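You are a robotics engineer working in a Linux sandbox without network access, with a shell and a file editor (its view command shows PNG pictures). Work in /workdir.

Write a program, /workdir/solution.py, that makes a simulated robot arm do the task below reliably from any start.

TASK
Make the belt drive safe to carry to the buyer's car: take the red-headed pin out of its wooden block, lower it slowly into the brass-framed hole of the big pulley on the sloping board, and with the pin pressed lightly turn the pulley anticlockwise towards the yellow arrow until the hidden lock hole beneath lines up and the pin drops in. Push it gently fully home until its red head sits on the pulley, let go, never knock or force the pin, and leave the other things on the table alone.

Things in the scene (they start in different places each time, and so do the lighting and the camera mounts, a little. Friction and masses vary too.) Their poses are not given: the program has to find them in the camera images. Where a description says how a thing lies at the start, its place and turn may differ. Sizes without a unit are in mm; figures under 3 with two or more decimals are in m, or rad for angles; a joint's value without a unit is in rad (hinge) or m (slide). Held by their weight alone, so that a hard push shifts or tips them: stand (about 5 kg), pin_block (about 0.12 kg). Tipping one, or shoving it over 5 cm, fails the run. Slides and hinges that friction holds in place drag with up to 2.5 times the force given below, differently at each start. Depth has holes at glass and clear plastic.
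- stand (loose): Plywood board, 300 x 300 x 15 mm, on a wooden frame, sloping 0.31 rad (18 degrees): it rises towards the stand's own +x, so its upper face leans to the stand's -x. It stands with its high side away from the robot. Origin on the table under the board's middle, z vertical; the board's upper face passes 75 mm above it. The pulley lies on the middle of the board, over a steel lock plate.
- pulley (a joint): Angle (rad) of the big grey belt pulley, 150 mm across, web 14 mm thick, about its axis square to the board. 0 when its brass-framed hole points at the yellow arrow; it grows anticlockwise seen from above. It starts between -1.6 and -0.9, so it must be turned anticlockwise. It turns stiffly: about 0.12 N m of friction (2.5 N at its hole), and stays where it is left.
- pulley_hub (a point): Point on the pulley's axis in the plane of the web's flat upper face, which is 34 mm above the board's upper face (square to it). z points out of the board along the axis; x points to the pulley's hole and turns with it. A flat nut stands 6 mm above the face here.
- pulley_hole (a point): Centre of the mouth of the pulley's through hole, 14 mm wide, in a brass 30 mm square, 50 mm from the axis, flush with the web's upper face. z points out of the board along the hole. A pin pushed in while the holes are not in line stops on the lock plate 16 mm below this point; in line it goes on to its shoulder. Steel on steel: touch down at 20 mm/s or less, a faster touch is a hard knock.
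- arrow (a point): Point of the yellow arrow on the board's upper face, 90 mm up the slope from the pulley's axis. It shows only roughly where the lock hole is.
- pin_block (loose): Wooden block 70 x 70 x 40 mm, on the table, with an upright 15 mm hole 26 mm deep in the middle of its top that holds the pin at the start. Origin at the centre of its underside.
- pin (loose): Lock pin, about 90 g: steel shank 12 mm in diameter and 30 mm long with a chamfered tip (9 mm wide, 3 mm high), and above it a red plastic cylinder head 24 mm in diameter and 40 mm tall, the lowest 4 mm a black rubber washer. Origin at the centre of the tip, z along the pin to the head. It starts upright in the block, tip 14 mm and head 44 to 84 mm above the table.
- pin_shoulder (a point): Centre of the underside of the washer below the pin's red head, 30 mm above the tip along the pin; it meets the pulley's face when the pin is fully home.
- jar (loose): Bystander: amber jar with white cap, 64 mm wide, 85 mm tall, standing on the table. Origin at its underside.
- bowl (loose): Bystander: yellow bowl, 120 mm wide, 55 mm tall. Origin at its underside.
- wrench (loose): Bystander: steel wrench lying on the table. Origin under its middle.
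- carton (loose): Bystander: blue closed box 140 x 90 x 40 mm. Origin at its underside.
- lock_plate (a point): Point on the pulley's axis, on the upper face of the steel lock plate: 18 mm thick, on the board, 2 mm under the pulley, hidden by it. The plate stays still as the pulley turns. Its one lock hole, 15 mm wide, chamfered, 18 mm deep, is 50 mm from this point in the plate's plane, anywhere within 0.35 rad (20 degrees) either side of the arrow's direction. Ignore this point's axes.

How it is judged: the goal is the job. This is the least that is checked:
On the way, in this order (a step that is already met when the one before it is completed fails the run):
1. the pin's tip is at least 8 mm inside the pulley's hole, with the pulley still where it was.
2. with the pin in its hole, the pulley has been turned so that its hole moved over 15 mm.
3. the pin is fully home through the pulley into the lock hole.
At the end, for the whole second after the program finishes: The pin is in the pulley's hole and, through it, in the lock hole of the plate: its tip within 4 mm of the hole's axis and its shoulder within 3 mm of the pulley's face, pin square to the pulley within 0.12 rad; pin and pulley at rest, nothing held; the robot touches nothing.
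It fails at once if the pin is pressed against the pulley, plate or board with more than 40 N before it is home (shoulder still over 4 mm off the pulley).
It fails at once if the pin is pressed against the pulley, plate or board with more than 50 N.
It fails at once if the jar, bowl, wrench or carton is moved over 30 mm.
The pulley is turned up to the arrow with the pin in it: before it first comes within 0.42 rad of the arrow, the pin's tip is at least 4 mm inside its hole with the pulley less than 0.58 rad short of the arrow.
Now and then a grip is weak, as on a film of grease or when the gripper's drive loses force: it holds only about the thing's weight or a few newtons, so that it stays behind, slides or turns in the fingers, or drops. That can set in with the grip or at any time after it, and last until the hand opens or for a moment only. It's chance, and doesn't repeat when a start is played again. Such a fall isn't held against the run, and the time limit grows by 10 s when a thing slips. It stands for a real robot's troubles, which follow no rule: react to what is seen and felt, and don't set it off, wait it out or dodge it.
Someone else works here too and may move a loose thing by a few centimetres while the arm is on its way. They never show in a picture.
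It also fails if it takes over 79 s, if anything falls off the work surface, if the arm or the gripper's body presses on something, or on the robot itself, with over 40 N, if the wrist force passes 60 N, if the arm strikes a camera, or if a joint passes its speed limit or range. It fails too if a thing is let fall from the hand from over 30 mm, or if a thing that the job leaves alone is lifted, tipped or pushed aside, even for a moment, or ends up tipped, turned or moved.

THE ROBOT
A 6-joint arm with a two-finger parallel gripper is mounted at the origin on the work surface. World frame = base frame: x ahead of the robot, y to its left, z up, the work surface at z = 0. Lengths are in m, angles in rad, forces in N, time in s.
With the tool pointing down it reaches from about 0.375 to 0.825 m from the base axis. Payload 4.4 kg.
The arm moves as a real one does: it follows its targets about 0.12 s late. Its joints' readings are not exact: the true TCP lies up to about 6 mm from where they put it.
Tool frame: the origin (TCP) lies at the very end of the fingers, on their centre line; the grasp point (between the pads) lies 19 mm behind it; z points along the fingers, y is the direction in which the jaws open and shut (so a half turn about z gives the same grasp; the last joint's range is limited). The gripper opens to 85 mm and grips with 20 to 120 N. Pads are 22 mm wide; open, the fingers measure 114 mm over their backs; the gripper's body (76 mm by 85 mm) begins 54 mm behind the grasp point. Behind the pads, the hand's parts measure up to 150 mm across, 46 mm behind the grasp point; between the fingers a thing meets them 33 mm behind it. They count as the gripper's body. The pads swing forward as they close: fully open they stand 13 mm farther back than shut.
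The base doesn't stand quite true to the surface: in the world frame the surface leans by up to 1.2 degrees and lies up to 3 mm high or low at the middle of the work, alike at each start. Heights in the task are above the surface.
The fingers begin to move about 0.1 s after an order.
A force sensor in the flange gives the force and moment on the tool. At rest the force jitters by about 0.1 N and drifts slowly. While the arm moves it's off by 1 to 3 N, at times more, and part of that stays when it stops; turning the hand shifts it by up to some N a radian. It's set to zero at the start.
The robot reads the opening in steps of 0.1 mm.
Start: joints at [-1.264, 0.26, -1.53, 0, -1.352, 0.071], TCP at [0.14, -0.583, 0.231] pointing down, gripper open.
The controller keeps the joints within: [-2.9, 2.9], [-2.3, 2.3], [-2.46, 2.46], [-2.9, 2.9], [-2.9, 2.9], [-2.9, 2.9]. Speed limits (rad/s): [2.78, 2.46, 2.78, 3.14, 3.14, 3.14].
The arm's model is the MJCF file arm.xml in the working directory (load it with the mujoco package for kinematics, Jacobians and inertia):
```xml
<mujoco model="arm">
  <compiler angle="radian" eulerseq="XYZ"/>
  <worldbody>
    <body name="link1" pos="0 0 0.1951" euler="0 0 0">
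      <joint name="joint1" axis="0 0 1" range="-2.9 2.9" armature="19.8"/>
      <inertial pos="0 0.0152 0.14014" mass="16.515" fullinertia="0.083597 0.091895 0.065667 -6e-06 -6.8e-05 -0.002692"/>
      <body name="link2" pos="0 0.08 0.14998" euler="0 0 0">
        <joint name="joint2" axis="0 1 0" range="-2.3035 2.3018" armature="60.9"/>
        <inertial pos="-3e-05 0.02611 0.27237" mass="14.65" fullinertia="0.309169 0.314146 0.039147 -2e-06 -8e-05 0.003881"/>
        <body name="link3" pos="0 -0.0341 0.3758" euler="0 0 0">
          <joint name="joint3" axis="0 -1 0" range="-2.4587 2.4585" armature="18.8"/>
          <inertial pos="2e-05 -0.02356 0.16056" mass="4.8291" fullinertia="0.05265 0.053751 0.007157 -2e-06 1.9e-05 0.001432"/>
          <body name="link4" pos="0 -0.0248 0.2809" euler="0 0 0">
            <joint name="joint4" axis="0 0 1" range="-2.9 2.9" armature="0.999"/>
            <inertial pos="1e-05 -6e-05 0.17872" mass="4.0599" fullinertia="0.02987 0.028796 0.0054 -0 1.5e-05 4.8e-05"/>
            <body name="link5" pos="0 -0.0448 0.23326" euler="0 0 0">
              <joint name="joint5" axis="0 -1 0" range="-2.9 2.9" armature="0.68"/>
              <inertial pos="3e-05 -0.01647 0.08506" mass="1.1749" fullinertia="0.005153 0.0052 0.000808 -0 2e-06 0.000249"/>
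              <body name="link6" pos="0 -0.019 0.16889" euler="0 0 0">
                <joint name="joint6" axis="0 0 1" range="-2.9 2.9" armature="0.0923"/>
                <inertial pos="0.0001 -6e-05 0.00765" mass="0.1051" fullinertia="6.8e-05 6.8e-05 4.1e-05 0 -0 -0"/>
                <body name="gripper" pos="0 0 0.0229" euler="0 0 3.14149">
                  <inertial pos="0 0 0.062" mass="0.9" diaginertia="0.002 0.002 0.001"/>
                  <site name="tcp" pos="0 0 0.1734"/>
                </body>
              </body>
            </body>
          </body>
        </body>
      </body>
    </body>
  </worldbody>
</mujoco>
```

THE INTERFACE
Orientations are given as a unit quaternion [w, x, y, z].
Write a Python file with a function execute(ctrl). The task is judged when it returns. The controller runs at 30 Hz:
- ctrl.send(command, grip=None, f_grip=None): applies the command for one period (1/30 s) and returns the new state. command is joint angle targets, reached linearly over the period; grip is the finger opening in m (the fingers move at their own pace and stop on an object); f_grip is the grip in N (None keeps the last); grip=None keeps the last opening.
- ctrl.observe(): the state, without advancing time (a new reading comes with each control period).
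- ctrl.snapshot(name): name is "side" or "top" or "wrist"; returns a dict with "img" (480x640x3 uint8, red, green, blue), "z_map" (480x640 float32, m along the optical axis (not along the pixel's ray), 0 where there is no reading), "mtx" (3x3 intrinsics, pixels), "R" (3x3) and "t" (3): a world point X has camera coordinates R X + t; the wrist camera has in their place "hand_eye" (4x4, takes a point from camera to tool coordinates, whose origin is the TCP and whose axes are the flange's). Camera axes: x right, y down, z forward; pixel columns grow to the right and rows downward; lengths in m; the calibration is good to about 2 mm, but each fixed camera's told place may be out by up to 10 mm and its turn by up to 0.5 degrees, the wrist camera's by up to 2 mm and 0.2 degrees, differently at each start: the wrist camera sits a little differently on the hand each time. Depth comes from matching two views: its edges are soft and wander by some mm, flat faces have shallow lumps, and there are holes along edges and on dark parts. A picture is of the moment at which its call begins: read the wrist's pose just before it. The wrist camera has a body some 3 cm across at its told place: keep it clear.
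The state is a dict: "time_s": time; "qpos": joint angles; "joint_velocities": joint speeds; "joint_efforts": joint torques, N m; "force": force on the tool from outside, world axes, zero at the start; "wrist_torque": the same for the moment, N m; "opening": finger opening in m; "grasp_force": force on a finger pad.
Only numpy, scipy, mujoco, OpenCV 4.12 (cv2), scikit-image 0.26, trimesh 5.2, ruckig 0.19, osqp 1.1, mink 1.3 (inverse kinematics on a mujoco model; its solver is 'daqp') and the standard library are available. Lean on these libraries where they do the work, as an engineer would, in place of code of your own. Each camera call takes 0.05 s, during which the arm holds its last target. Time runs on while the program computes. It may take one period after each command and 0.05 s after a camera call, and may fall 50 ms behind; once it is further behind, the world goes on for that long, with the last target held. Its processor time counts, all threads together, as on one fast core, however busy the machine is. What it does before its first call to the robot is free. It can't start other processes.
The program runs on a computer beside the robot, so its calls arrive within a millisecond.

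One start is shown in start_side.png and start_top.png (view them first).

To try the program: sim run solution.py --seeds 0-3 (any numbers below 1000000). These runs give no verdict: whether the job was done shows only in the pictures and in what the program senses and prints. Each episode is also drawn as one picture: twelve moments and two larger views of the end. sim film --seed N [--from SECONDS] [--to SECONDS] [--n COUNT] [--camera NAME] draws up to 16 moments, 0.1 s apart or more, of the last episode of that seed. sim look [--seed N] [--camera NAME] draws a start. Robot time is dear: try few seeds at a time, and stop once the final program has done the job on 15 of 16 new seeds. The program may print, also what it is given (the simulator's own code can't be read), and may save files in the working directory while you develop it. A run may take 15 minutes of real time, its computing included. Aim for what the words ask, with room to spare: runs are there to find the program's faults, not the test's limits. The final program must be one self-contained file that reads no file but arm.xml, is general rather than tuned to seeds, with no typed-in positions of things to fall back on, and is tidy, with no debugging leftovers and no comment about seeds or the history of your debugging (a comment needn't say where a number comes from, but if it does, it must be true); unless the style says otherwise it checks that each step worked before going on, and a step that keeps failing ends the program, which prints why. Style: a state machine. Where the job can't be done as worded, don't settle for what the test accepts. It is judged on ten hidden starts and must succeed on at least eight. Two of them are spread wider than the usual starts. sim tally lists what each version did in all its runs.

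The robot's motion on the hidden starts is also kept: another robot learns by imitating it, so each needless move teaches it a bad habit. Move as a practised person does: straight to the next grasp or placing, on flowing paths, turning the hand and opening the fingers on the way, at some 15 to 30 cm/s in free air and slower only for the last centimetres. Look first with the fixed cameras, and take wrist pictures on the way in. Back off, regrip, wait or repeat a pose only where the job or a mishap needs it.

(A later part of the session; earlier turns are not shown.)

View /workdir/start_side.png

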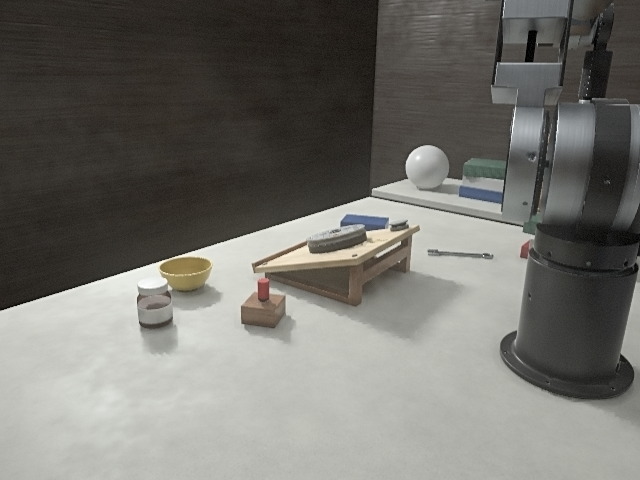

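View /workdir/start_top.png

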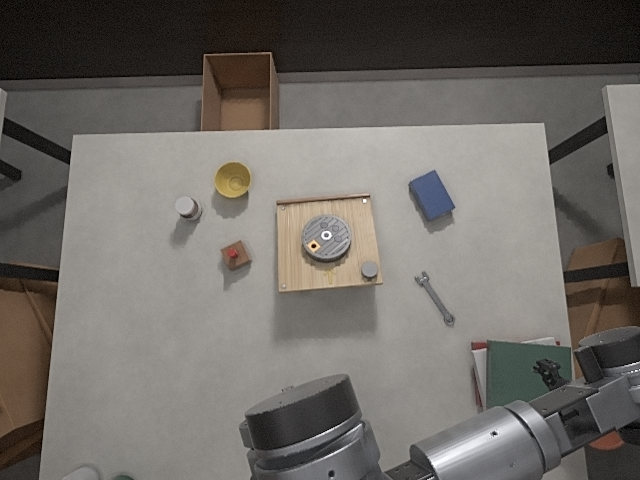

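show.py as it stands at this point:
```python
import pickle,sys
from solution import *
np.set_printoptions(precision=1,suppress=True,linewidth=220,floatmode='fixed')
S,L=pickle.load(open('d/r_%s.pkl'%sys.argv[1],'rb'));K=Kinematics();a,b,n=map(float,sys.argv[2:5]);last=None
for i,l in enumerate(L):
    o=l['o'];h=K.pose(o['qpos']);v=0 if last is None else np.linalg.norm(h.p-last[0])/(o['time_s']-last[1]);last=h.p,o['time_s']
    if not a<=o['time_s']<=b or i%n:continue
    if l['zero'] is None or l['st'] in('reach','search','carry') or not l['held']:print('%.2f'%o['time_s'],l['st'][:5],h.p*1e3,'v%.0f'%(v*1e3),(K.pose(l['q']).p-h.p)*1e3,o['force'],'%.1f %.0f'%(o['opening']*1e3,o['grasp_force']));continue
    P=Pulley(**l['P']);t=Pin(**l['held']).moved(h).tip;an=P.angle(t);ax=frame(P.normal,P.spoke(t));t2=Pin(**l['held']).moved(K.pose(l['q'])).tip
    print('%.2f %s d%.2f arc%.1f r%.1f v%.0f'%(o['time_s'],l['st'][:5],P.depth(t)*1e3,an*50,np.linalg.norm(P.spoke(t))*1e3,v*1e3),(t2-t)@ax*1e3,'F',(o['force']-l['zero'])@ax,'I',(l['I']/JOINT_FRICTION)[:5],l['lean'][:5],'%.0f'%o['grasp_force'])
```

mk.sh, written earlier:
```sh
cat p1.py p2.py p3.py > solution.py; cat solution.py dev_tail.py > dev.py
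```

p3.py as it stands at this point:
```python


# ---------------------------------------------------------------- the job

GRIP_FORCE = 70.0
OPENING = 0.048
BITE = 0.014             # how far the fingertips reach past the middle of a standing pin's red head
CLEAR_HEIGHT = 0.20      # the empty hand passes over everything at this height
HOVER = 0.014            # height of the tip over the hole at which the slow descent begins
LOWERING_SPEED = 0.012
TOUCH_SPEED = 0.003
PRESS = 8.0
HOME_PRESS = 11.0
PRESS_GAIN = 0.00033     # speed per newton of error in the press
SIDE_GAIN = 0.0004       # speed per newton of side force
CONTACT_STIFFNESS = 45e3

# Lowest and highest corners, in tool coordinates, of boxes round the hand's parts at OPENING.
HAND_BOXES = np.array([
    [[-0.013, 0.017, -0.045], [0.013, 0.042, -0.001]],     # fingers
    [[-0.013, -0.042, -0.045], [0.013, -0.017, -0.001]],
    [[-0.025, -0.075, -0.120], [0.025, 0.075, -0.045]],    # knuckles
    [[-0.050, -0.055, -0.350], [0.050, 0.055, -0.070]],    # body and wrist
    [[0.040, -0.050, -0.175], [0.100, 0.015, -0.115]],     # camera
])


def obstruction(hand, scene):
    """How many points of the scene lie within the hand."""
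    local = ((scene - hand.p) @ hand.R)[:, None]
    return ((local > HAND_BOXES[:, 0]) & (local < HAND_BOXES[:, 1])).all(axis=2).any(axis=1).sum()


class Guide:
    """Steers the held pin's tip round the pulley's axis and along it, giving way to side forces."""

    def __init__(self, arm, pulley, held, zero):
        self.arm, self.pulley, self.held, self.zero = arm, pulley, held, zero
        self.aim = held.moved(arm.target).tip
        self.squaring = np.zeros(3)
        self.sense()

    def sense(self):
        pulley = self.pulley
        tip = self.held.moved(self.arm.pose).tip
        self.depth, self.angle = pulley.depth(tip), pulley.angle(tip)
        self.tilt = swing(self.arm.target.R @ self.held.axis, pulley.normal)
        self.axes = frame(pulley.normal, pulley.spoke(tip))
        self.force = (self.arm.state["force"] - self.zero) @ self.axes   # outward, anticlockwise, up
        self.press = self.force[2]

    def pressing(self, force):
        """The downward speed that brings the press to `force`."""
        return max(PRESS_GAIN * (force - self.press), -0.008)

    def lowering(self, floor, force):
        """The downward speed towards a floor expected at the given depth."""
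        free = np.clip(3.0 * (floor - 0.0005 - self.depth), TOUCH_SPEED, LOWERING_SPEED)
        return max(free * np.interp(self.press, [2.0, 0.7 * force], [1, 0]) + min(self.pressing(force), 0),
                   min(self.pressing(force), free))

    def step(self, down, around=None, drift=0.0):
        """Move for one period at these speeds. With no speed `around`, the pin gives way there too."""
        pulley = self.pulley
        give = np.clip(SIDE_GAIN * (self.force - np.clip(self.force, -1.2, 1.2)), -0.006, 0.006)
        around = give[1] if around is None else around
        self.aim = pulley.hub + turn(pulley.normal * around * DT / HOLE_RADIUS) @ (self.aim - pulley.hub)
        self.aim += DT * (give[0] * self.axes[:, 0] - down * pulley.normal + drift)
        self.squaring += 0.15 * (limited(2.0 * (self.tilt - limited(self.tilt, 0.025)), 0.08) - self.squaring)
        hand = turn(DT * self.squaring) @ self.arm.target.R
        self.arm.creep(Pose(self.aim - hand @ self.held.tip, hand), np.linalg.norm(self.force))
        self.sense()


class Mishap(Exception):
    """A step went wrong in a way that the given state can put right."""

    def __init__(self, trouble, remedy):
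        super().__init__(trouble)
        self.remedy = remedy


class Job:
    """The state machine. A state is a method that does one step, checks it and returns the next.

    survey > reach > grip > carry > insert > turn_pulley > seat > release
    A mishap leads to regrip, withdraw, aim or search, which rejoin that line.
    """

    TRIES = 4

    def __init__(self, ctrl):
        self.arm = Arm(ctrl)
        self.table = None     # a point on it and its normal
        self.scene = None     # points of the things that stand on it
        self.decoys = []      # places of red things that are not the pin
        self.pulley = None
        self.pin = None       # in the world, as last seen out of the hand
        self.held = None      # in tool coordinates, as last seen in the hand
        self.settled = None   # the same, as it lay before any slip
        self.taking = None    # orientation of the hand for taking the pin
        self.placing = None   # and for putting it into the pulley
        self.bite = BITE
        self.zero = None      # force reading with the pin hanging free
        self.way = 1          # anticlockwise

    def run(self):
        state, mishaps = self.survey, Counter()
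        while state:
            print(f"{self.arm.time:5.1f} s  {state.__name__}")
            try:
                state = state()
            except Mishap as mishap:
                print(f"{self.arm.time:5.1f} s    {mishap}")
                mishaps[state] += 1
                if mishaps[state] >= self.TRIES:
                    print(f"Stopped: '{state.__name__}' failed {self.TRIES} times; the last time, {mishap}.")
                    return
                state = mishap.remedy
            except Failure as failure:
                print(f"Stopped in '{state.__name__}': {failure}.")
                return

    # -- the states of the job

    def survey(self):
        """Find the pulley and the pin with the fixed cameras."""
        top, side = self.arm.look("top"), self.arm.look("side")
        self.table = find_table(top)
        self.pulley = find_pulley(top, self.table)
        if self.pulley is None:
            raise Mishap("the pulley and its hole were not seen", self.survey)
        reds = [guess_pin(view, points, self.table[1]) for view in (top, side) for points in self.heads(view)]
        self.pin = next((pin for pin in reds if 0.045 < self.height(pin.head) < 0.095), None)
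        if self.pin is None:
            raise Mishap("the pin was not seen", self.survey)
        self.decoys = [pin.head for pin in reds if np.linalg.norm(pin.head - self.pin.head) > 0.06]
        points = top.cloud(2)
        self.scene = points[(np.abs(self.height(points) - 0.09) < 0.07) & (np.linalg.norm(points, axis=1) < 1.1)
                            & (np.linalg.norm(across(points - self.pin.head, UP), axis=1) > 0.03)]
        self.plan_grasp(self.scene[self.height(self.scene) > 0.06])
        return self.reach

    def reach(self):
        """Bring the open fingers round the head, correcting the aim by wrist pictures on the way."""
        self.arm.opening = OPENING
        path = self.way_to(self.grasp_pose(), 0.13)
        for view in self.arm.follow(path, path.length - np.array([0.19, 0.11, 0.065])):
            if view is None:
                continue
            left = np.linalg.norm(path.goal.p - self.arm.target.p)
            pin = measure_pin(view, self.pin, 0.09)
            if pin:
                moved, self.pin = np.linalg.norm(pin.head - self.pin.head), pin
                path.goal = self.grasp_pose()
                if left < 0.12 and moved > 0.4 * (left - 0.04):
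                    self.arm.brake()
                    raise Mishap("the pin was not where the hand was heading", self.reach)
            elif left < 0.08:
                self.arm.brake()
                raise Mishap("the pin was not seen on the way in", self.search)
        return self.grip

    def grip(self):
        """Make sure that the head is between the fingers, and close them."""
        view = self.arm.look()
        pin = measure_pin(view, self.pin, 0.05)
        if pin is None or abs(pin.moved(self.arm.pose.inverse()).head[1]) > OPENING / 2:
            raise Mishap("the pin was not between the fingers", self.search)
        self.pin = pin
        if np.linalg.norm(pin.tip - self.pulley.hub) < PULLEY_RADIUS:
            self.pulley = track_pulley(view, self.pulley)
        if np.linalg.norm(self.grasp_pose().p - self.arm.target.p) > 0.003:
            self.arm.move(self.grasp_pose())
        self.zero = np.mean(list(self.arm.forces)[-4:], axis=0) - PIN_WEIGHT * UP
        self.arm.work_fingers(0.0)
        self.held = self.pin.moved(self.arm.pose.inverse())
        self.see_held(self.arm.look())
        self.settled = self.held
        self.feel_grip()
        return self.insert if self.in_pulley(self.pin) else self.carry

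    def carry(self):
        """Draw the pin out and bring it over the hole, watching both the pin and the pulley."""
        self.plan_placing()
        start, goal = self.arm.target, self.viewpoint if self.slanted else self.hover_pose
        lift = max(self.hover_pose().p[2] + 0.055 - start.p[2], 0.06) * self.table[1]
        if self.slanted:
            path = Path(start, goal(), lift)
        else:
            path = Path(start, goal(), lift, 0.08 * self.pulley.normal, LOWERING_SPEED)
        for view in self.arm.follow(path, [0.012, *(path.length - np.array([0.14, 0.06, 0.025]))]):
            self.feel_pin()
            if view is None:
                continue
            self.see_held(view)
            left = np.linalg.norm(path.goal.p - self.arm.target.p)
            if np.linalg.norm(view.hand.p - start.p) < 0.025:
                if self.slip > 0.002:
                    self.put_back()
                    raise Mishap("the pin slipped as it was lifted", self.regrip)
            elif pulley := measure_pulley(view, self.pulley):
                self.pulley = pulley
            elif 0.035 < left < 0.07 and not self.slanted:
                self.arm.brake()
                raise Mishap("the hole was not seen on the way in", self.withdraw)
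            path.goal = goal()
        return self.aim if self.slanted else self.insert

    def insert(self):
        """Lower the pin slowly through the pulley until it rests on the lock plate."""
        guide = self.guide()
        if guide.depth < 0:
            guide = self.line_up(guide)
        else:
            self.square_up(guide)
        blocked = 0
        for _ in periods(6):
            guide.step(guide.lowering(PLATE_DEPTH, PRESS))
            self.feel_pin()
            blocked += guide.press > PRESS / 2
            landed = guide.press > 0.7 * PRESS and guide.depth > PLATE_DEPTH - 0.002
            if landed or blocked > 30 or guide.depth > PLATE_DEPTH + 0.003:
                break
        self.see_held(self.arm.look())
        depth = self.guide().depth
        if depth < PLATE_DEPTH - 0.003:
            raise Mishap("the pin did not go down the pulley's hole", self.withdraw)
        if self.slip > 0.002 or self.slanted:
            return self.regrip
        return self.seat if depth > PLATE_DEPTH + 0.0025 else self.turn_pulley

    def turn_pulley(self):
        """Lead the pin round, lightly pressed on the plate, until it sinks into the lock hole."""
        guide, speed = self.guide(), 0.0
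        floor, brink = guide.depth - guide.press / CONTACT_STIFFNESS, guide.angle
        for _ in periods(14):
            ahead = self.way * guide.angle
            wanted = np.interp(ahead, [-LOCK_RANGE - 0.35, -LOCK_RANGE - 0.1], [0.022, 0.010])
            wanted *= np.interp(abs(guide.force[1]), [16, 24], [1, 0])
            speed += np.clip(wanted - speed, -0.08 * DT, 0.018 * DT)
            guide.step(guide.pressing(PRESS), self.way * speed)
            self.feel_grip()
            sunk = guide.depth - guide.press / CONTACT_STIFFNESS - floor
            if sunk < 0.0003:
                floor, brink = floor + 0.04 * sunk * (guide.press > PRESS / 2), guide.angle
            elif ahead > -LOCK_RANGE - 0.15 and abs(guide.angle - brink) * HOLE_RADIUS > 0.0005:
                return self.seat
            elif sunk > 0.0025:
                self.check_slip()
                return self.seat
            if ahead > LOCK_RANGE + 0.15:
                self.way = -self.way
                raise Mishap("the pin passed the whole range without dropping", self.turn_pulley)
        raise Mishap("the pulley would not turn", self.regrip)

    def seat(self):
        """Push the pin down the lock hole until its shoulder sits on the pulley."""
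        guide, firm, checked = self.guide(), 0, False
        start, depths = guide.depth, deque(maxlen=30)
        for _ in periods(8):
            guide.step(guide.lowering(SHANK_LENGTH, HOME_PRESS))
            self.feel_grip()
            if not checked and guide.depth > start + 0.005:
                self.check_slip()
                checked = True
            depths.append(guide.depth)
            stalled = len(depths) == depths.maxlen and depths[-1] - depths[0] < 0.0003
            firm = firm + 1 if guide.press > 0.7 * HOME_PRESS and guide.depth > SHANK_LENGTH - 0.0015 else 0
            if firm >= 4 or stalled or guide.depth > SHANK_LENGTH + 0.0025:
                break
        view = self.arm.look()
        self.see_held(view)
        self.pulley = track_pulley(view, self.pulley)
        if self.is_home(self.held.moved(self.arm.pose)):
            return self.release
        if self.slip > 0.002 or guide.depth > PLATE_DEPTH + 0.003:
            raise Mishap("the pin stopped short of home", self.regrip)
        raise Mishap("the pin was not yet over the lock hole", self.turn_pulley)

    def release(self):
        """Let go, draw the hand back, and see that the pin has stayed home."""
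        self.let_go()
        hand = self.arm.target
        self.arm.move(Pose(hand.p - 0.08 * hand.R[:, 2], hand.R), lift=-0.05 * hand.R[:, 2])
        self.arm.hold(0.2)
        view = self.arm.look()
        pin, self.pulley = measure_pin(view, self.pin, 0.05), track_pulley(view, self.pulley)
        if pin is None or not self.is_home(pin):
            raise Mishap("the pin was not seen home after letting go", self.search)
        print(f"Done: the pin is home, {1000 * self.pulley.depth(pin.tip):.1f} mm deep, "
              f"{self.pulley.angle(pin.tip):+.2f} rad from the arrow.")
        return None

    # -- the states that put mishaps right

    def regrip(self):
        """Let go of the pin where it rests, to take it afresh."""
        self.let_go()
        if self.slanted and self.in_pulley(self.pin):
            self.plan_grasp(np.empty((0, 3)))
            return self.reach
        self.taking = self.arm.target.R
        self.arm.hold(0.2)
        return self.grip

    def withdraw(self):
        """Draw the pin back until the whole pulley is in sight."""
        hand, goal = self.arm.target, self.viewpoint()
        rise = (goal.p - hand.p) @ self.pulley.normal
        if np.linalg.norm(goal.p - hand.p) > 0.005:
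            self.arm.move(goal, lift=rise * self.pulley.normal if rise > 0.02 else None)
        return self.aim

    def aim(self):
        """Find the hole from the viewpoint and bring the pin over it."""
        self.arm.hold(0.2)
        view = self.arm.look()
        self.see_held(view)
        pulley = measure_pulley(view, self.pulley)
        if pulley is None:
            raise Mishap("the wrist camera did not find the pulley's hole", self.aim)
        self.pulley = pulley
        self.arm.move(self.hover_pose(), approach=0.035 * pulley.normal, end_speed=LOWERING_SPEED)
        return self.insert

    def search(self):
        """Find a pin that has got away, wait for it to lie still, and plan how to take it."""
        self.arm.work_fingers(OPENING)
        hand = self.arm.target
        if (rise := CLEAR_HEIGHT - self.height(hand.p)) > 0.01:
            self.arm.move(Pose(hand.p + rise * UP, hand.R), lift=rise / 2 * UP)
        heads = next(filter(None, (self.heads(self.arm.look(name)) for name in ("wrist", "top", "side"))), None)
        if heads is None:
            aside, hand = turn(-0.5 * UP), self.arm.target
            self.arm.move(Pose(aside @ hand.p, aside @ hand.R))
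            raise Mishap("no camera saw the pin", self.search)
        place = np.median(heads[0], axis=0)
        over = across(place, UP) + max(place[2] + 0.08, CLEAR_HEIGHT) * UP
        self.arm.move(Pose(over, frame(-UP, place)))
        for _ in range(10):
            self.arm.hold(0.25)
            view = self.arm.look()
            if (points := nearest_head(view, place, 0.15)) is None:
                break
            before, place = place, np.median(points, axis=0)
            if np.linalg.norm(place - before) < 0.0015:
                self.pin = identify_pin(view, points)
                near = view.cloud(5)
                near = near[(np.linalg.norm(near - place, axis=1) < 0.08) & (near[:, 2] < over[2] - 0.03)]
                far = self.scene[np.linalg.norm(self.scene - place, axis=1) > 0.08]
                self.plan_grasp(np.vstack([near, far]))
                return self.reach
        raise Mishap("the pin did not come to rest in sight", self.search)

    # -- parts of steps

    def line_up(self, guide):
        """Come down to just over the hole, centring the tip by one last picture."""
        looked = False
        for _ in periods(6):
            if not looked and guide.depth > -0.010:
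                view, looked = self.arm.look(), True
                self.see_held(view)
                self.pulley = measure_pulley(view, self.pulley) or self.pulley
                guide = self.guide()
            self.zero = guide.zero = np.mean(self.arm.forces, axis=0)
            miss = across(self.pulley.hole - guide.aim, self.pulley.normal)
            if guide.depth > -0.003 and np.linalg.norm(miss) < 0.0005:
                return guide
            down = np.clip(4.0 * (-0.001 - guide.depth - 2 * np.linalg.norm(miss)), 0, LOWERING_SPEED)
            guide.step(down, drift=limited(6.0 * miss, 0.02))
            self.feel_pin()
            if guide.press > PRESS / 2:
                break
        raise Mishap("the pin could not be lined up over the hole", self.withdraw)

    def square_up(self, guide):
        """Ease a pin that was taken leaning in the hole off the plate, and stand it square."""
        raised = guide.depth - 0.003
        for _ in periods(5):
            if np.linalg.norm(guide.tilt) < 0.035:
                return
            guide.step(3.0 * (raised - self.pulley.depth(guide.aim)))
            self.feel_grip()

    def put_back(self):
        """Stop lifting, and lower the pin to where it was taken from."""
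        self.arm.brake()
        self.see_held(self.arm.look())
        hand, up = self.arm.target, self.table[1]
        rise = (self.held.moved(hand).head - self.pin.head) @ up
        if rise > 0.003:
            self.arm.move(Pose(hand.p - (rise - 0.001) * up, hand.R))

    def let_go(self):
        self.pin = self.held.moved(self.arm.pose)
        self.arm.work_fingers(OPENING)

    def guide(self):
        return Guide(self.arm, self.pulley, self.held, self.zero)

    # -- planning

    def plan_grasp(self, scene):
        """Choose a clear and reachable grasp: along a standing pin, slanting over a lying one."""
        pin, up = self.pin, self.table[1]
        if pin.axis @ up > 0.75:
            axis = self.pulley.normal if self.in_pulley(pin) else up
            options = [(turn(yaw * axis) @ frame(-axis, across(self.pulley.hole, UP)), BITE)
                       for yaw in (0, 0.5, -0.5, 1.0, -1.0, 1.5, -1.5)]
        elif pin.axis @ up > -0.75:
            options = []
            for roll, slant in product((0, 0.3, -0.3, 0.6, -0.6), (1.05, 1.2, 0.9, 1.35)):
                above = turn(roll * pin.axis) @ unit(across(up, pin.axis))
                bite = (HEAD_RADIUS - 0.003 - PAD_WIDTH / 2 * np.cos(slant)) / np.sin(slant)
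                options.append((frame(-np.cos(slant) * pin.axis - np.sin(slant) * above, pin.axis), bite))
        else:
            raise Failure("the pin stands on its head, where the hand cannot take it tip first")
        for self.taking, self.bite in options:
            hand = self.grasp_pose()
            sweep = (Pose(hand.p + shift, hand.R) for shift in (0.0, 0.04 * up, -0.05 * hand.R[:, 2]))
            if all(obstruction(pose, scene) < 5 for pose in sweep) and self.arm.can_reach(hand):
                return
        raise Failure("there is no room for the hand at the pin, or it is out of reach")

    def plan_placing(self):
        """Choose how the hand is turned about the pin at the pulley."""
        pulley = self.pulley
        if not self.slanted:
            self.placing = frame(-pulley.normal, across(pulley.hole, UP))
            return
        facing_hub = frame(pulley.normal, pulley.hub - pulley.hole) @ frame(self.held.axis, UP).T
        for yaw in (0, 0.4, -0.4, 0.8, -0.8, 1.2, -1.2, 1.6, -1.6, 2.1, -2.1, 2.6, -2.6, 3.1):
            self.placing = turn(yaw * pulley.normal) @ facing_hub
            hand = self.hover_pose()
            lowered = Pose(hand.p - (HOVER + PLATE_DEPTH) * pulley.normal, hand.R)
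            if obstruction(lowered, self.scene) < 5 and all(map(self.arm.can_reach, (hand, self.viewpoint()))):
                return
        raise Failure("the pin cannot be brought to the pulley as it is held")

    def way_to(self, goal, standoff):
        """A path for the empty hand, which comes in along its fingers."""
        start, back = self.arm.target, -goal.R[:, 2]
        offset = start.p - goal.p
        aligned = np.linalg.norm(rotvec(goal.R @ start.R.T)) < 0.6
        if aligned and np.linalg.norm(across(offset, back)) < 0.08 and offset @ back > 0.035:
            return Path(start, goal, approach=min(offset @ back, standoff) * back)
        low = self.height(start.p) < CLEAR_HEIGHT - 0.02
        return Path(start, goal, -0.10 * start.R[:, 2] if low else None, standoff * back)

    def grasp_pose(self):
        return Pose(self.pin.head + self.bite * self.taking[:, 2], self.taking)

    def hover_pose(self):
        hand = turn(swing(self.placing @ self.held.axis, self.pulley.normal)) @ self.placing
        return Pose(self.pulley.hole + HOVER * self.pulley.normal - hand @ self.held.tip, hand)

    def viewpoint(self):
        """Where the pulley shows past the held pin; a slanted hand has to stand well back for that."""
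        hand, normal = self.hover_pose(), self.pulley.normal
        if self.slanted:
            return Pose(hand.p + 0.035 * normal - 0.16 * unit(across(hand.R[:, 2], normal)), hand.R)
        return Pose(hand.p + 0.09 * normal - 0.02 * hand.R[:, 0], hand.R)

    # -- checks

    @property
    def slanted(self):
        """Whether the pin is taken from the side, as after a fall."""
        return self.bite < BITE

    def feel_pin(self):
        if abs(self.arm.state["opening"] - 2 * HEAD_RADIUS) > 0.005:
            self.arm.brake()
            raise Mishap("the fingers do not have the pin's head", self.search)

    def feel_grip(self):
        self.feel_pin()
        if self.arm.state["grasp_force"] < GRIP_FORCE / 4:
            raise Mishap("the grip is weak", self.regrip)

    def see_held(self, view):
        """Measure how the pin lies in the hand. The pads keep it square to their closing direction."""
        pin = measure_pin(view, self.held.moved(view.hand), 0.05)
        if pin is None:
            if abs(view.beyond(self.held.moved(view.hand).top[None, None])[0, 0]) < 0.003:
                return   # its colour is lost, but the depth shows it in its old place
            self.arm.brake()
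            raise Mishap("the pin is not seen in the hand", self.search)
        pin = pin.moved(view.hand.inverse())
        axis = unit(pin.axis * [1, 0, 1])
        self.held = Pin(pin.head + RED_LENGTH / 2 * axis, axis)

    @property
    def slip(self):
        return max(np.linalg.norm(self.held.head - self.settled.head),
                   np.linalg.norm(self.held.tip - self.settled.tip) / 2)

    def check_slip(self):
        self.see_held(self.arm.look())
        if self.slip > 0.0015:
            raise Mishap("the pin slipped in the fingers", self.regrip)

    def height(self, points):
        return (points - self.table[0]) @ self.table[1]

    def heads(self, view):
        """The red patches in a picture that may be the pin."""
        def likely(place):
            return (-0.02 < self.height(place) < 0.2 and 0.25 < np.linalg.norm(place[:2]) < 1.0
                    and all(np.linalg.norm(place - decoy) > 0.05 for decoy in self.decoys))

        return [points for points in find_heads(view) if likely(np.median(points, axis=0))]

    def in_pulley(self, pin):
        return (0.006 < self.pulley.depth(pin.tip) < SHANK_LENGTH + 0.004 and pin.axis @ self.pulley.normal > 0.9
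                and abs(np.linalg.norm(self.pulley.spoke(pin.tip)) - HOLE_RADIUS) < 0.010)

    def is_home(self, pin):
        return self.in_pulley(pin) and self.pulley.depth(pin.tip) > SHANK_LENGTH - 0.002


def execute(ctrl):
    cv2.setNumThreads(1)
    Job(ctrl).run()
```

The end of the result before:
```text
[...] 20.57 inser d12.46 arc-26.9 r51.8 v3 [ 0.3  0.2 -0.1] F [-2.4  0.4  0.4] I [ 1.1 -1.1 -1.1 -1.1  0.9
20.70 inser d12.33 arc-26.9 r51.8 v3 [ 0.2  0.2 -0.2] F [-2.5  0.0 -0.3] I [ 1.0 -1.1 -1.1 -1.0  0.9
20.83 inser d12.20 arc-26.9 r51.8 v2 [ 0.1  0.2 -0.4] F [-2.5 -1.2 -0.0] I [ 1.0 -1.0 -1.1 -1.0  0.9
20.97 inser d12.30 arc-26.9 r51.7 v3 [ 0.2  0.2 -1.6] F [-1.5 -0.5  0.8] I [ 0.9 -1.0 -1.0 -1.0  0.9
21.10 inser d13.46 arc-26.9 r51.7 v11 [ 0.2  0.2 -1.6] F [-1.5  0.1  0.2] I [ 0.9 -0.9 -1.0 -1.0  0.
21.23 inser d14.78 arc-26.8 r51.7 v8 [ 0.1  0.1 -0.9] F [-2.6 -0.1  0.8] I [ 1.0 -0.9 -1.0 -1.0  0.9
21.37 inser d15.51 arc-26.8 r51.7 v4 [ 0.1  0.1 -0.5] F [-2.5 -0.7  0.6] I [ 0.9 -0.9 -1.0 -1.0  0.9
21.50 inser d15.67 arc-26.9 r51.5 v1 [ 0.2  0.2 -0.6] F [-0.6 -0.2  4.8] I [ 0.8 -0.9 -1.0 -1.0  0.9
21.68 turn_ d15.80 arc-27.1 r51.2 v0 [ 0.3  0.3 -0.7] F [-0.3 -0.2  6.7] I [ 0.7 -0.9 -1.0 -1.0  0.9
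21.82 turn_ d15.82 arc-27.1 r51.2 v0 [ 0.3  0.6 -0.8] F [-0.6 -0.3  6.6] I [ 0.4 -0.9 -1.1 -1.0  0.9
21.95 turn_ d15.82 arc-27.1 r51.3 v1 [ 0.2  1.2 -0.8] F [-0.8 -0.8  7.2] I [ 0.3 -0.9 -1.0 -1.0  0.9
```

```bash
cd /workdir; python3 - <<'E'
s=open('p3.py').read()
s=s.replace("                if self.slip > 0.002:\n                    self.put_back()","                if self.slip > 0.002 or self.weak:\n                    self.put_back()")
s=s.replace('''        if self.arm.state["grasp_force"] < GRIP_FORCE / 4:
''','''        if self.weak:
''').replace("    def feel_pin(self):",'''    @property
    def weak(self):
        return self.arm.state["grasp_force"] < GRIP_FORCE / 4

    def feel_pin(self):''')
open('p3.py','w').write(s)
E
sh mk.sh; cat dev.py > devf.py; cat >> devf.py <<'E'
_rel=Job.release;_n=[0]
def release(s):
    _n[0]+=1
    return s.regrip if _n[0]<=2 else _rel(s)
Job.release=release
E
sim run devf.py --seeds 4 | python3 summ.py; python3 show.py 65642 18 22.5 2 | cut -c1-150
```

```text
seed 4: ran (24.46 s, 0.09 s of it while the program computed)  {'wrist_N': 16.25, 'joint_speed': 0.24}
    0.0 s survey | 0.0 s reach | 5.3 s grip | 5.7 s carry | 9.5 s insert | 12.4 s turn_pulley | 16.6 s seat | 18.4 s release | 18.4 s regrip | 19.1 s grip | 19.5 s insert | 19.6 s seat | 19.7 s release | 19.7 s regrip | 20.4 s grip | 20.8 s insert | 20.9 s seat | 21.0 s release | Done: the pin is home, 29.9 mm deep, -0.07 rad from the arrow. | d/r_65642.pkl | 1 run
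    lift-lat 1.4 maxdt 0.08; insert: side 6.5 press 16.3 v@mouth 13 v@plate 2 d 29.9; turn: press 7.4 max 9.6 side 3.2 drag 6.9; seat: press 16.8 lat 6.7 v 13
18.00 seat d28.78 arc-3.9 r50.0 v5 [ 0.0 -0.1 -1.1] F [-0.7  2.3  0.6] I [ 0.9  1.2 -1.0  0.2  1.0] [ 1.0  1.0 -1.0  1.0  1.0] 69
18.07 seat d29.04 arc-4.0 r50.0 v4 [-0.0 -0.0 -1.0] F [-0.8  3.8  1.1] I [ 0.9  1.2 -1.0  0.4  1.0] [ 0.4  1.0 -1.0  0.8  1.0] 69
18.13 seat d29.24 arc-3.9 r50.0 v3 [-0.0  0.0 -1.0] F [-1.0  3.8  1.1] I [ 1.0  1.2 -1.0  0.6  1.0] [-0.6  1.0 -1.0  0.5  1.0] 69
18.20 seat d29.39 arc-3.9 r50.0 v2 [ 0.0  0.1 -1.1] F [-0.9  4.0  2.2] I [ 0.8  1.2 -1.0  0.7  1.0] [-1.0  1.0 -1.0  0.2  1.0] 69
18.27 seat d29.48 arc-3.9 r50.0 v1 [ 0.0  0.2 -1.1] F [-0.1  4.0  6.6] I [ 0.6  1.2 -1.0  0.7  1.0] [-1.0  1.0 -1.0 -0.1  1.0] 69
18.33 seat d29.53 arc-3.9 r50.0 v1 [ 0.0  0.2 -1.2] F [0.6 3.5 8.5] I [ 0.2  1.2 -1.0  0.6  1.0] [-1.0  1.0 -1.0 -0.5  1.0] 69
18.40 seat d29.56 arc-3.8 r49.9 v1 [ 0.1  0.2 -1.2] F [ 1.9 -0.7 10.6] I [ 0.2  1.2 -1.0  0.6  1.0] [-1.0  0.9 -1.0 -0.6  1.0] 70
18.52 regri d29.94 arc-3.5 r49.7 v0 [ 0.1  0.2 -1.2] F [ 2.2 -0.7 12.0] I [ 0.2  1.2 -1.0  0.6  1.0] [-1.0  0.7 -1.0 -0.6  1.0] 70
18.58 regri d29.94 arc-3.5 r49.7 v0 [ 0.1  0.2 -1.2] F [ 2.1 -0.9 12.4] I [ 0.2  1.2 -1.0  0.7  1.0] [-1.0  0.7 -1.0 -0.6  1.0] 70
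18.65 regri d30.01 arc-3.6 r49.3 v5 [ 0.4  0.2 -1.1] F [-0.6  0.5  1.3] I [ 0.2  1.2 -1.0  0.7  1.0] [-1.0  0.7 -1.0 -0.6  1.0] 0
18.72 regri d30.02 arc-3.6 r49.3 v0 [ 0.4  0.2 -1.1] F [-0.3  0.1  0.9] I [ 0.0  1.2 -1.0  0.5  1.0] [-1.0  0.7 -1.0 -0.6  1.0] 0
18.78 regri d30.02 arc-3.6 r49.3 v0 [ 0.4  0.2 -1.1] F [-0.4  0.3  0.9] I [-0.1  1.2 -1.1  0.2  1.0] [-1.0  0.7 -1.0 -0.6  1.0] 0
18.85 regri d30.35 arc-3.5 r49.6 v8 [ 0.2  0.2 -0.8] F [-0.4  0.2  0.6] I [-0.3  1.2 -1.1  0.0  1.0] [-1.0  0.7 -1.0 -0.6  1.0] 0
18.92 regri d31.02 arc-3.5 r49.9 v11 [-0.2  0.1 -0.1] F [-0.2  0.5  0.8] I [-0.4  1.2 -1.1 -0.1  1.0] [-1.0  0.7 -1.0 -0.6  1.0] 0
18.98 regri d31.52 arc-3.5 r50.1 v7 [-0.3  0.1  0.4] F [-0.5  0.5  0.9] I [-0.5  1.2 -1.1 -0.2  1.0] [-1.0  0.7 -1.0 -0.6  1.0] 0
19.05 regri d31.78 arc-3.4 r50.1 v3 [-0.3  0.1  0.7] F [-0.6  0.5  1.1] I [-0.6  1.2 -1.1 -0.3  1.0] [-1.0  0.7 -1.0 -0.6  1.0] 0
19.17 grip d31.87 arc-3.5 r50.0 v0 [-0.4  0.1  0.8] F [ 0.5 -0.1  0.6] I [-0.7  1.1 -1.0 -0.4  1.0] [-1.0  0.7 -1.0 -0.6  1.0] 0
19.23 grip d31.87 arc-3.5 r50.0 v0 [-0.4  0.1  0.8] F [ 0.3 -0.5  0.6] I [-0.8  1.0 -1.0 -0.5  1.0] [-1.0  0.7 -1.0 -0.6  1.0] 0
19.30 grip d31.87 arc-3.5 r50.0 v0 [-0.4  0.1  0.8] F [ 0.2 -0.1  0.4] I [-0.8  1.0 -0.9 -0.6  0.9] [-1.0  0.7 -1.0 -0.6  1.0] 0
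19.37 grip d31.87 arc-3.5 r50.0 v0 [-0.4  0.1  0.8] F [ 0.2 -0.2  0.6] I [-0.8  1.0 -0.9 -0.6  0.9] [-1.0  0.7 -1.0 -0.6  1.0] 0
19.43 grip d31.75 arc-3.5 r50.0 v1 [-0.3  0.1  0.6] F [ 1.8 -3.4 15.8] I [-0.8  1.0 -0.8 -0.7  0.9] [-1.0  0.7 -1.0 -0.6  1.0] 68
19.55 inser d29.86 arc-3.6 r49.4 v0 [-0.3  0.1  0.7] F [ 2.3 -3.6 16.3] I [-0.8  0.9 -0.8 -0.7  0.9] [-0.6  0.2  0.0 -0.5  0.0] 68
19.67 seat d29.79 arc-3.6 r49.5 v0 [-0.3  0.0  0.9] F [ 2.2 -3.4 16.8] I [-0.7  0.9 -0.8 -0.7  0.9] [ 0.3 -0.6  1.0 -0.2 -1.0] 68
19.73 seat d29.76 arc-3.6 r49.5 v1 [-0.2 -0.0  1.0] F [ 3.3 -3.1 13.7] I [-0.7  0.9 -0.8 -0.7  1.0] [ 1.0 -1.0  1.0  0.1 -1.0] 68
19.85 regri d28.91 arc-3.7 r49.5 v15 [-0.2  0.2 -0.0] F [ 0.3  1.9 -0.9] I [-0.6  0.8 -0.7 -0.7  0.8] [ 1.0 -1.0  1.0  0.1 -1.0] 68
19.92 regri d27.87 arc-4.0 r49.7 v17 [-0.4  0.4 -1.1] F [ 1.5 -1.2  1.0] I [-0.3  0.3 -0.3 -0.6  0.4] [ 1.0 -1.0  1.0  0.1 -1.0] 0
19.98 regri d27.06 arc-4.2 r49.3 v12 [-0.0  0.6 -1.9] F [ 0.5 -1.2  0.4] I [ 0.0 -0.1  0.1 -0.4  0.1] [ 1.0 -1.0  1.0  0.1 -1.0] 0
20.05 regri d26.77 arc-4.2 r49.2 v2 [ 0.1  0.7 -2.2] F [ 0.2 -0.8 -0.2] I [ 0.3 -0.4  0.3 -0.3 -0.2] [ 1.0 -1.0  1.0  0.1 -1.0] 0
20.12 regri d26.76 arc-4.2 r49.2 v0 [ 0.1  0.7 -2.2] F [ 0.6 -0.8 -0.0] I [ 0.5 -0.6  0.5 -0.2 -0.4] [ 1.0 -1.0  1.0  0.1 -1.0] 0
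20.18 regri d26.76 arc-4.2 r49.2 v0 [ 0.1  0.7 -2.2] F [ 0.5 -0.6  0.1] I [ 0.6 -0.7  0.6 -0.1 -0.5] [ 1.0 -1.0  1.0  0.1 -1.0] 0
20.25 regri d26.76 arc-4.2 r49.2 v0 [ 0.1  0.7 -2.2] F [ 0.6 -0.6 -0.0] I [ 0.7 -0.8  0.7 -0.1 -0.5] [ 1.0 -1.0  1.0  0.1 -1.0] 0
20.32 regri d26.76 arc-4.2 r49.2 v0 [ 0.1  0.7 -2.2] F [ 0.4 -0.7 -0.0] I [ 0.8 -0.8  0.7 -0.1 -0.6] [ 1.0 -1.0  1.0  0.1 -1.0] 0
20.43 grip d26.79 arc-4.3 r49.1 v0 [ 0.1  0.7 -2.2] F [ 0.3 -0.3  0.6] I [ 0.9 -0.8  0.7 -0.0 -0.5] [ 1.0 -1.0  1.0  0.1 -1.0] 0
20.50 grip d26.79 arc-4.4 r49.1 v0 [ 0.1  0.7 -2.2] F [0.1 0.2 1.1] I [ 0.9 -0.8  0.6 -0.0 -0.4] [ 1.0 -1.0  1.0  0.1 -1.0] 0
20.57 grip d26.79 arc-4.4 r49.1 v0 [ 0.1  0.7 -2.2] F [ 0.1 -0.0  0.6] I [ 0.9 -0.8  0.6 -0.0 -0.4] [ 1.0 -1.0  1.0  0.1 -1.0] 0
20.63 grip d26.79 arc-4.4 r49.1 v0 [ 0.1  0.7 -2.2] F [0.5 0.0 0.8] I [ 0.8 -0.7  0.5 -0.0 -0.3] [ 1.0 -1.0  1.0  0.1 -1.0] 0
20.70 grip d26.67 arc-4.3 r49.1 v4 [ 0.1  0.6 -2.3] F [ 1.2  6.1 11.5] I [ 0.8 -0.6  0.4 -0.0 -0.2] [ 1.0 -1.0  1.0  0.1 -1.0] 68
20.77 grip d26.68 arc-4.3 r49.1 v0 [ 0.1  0.6 -2.3] F [ 1.4  6.3 13.7] I [ 0.8 -0.6  0.4 -0.1 -0.1] [ 1.0 -1.0  1.0  0.1 -1.0] 68
20.93 seat d29.93 arc-4.2 r49.2 v0 [ 0.1  0.7 -2.2] F [ 1.5  6.3 13.9] I [ 0.7 -0.6  0.4 -0.1 -0.1] [-0.9 -1.0  1.0 -0.6 -1.0] 68
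21.00 seat d29.93 arc-4.2 r49.2 v1 [ 0.1  0.8 -2.1] F [ 1.8  4.7 13.9] I [ 0.6 -0.6  0.4 -0.1 -0.1] [-1.0 -1.0  1.0 -1.0 -1.0] 68
21.12 relea d29.94 arc-3.7 r49.2 v3 [ 0.2  0.5 -2.1] F [ 4.1 -3.9 14.1] I [ 0.6 -0.6  0.4 -0.0 -0.1] [-1.0 -1.0  1.0 -1.0 -1.0] 68
21.18 relea d29.94 arc-3.7 r49.2 v0 [ 0.2  0.5 -2.1] F [ 4.2 -3.7 14.4] I [ 0.6 -0.6  0.4  0.0 -0.1] [-1.0 -1.0  1.0 -1.0 -1.0] 68
21.25 relea d30.02 arc-3.6 r49.3 v2 [ 0.2  0.4 -2.0] F [1.1 0.3 1.6] I [ 0.7 -0.6  0.4  0.0 -0.1] [-1.0 -1.0  1.0 -1.0 -1.0] 0
21.32 relea d30.03 arc-3.6 r49.3 v0 [ 0.2  0.4 -2.0] F [1.2 0.4 1.4] I [ 0.5 -0.6  0.4 -0.1 -0.2] [-1.0 -1.0  1.0 -1.0 -1.0] 0
21.38 relea d30.03 arc-3.6 r49.3 v0 [ 0.2  0.4 -2.0] F [1.0 0.1 1.3] I [ 0.2 -0.6  0.4 -0.3 -0.2] [-1.0 -1.0  1.0 -1.0 -1.0] 0
21.45 relea d30.03 arc-3.6 r49.3 v0 [ 0.2  0.4 -2.0] F [0.9 0.5 1.2] I [-0.1 -0.5  0.4 -0.5 -0.2] [-1.0 -1.0  1.0 -1.0 -1.0] 0
21.52 relea d30.03 arc-3.6 r49.3 v0 [ 0.2  0.4 -1.9] F [1.0 0.3 1.3] I [-0.3 -0.5  0.4 -0.6 -0.2] [-1.0 -1.0  1.0 -1.0 -1.0] 0
21.58 relea d30.03 arc-3.6 r49.3 v0 [ 0.1  0.4 -1.5] F [1.4 0.1 1.0] I [-0.5 -0.4  0.3 -0.7 -0.1] [-1.0 -1.0  1.0 -1.0 -1.0] 0
21.65 relea d30.03 arc-3.6 r49.3 v0 [ 0.1  0.4 -0.9] F [1.3 0.3 1.2] I [-0.6 -0.5  0.3 -0.8 -0.2] [-1.0 -1.0  1.0 -1.0 -1.0] 0
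21.72 relea d30.03 arc-3.6 r49.3 v0 [0.1 0.4 0.1] F [1.1 0.0 0.9] I [-0.8 -0.5  0.4 -0.9 -0.3] [-1.0 -1.0  1.0 -1.0 -1.0] 0
21.78 relea d29.94 arc-3.6 r49.5 v7 [-0.1  0.4  1.2] F [1.0 0.1 1.0] I [-0.9 -0.6  0.5 -0.9 -0.4] [-1.0 -1.0  1.0 -1.0 -1.0] 0
21.85 relea d29.16 arc-3.6 r49.9 v14 [-0.6  0.4  2.1] F [ 1.4 -0.1  1.0] I [-0.9 -0.6  0.7 -1.0 -0.6] [-1.0 -1.0  1.0 -1.0 -1.0] 0
21.92 relea d27.83 arc-3.6 r49.8 v22 [-0.5  0.4  2.9] F [0.8 0.4 1.5] I [-1.0 -0.6  0.8 -1.0 -0.7] [-1.0 -1.0  1.0 -1.0 -1.0] 0
21.98 relea d26.09 arc-3.6 r49.8 v28 [-0.5  0.4  3.9] F [ 0.7 -0.4  1.7] I [-1.0 -0.7  0.9 -1.1 -0.8] [-1.0 -1.0  1.0 -1.0 -1.0] 0
22.05 relea d23.87 arc-3.7 r49.8 v36 [-0.6  0.4  5.3] F [ 0.3 -1.0  1.5] I [-1.0 -0.7  1.0 -1.1 -0.8] [-1.0 -0.8  1.0 -1.0 -1.0] 0
22.12 relea d20.98 arc-3.7 r49.8 v46 [-0.8  0.5  7.1] F [ 0.4 -0.2  0.7] I [-1.1 -0.7  1.0 -1.1 -0.9] [-1.0  0.4  1.0 -1.0 -1.0] 0
22.18 relea d17.17 arc-3.8 r49.9 v61 [-1.0  0.5  9.4] F [ 0.4 -0.8  0.8] I [-1.1 -0.7  1.1 -1.1 -0.9] [-1.0  1.0  1.0 -1.0 -1.0] 0
22.25 relea d12.48 arc-3.8 r50.1 v73 [-1.3  0.5 12.6] F [ 0.4 -1.1  0.7] I [-1.1 -0.5  1.2 -1.1 -0.9] [-1.0  1.0  1.0 -1.0 -1.0] 0
22.32 relea d6.62 arc-3.9 r50.3 v94 [-1.7  0.6 16.4] F [ 0.1 -0.4  1.0] I [-1.2 -0.1  1.2 -1.1 -1.0] [-1.0  1.0  1.0 -1.0 -1.0] 0
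22.38 relea d-1.32 arc-3.7 r50.3 v128 [-1.9  0.4 18.9] F [-1.5 -0.2  0.9] I [-1.2  0.3  1.3 -1.1 -1.0] [-1.0  1.0  1.0 -1.0 -1.0] 0
22.45 relea d-11.38 arc-3.6 r49.8 v158 [-1.5  0.2 18.2] F [ 0.7 -1.1 -0.3] I [-1.2  0.4  1.4 -1.1 -1.0] [-1.0  1.0  1.0 -1.0 -1.0] 0
```

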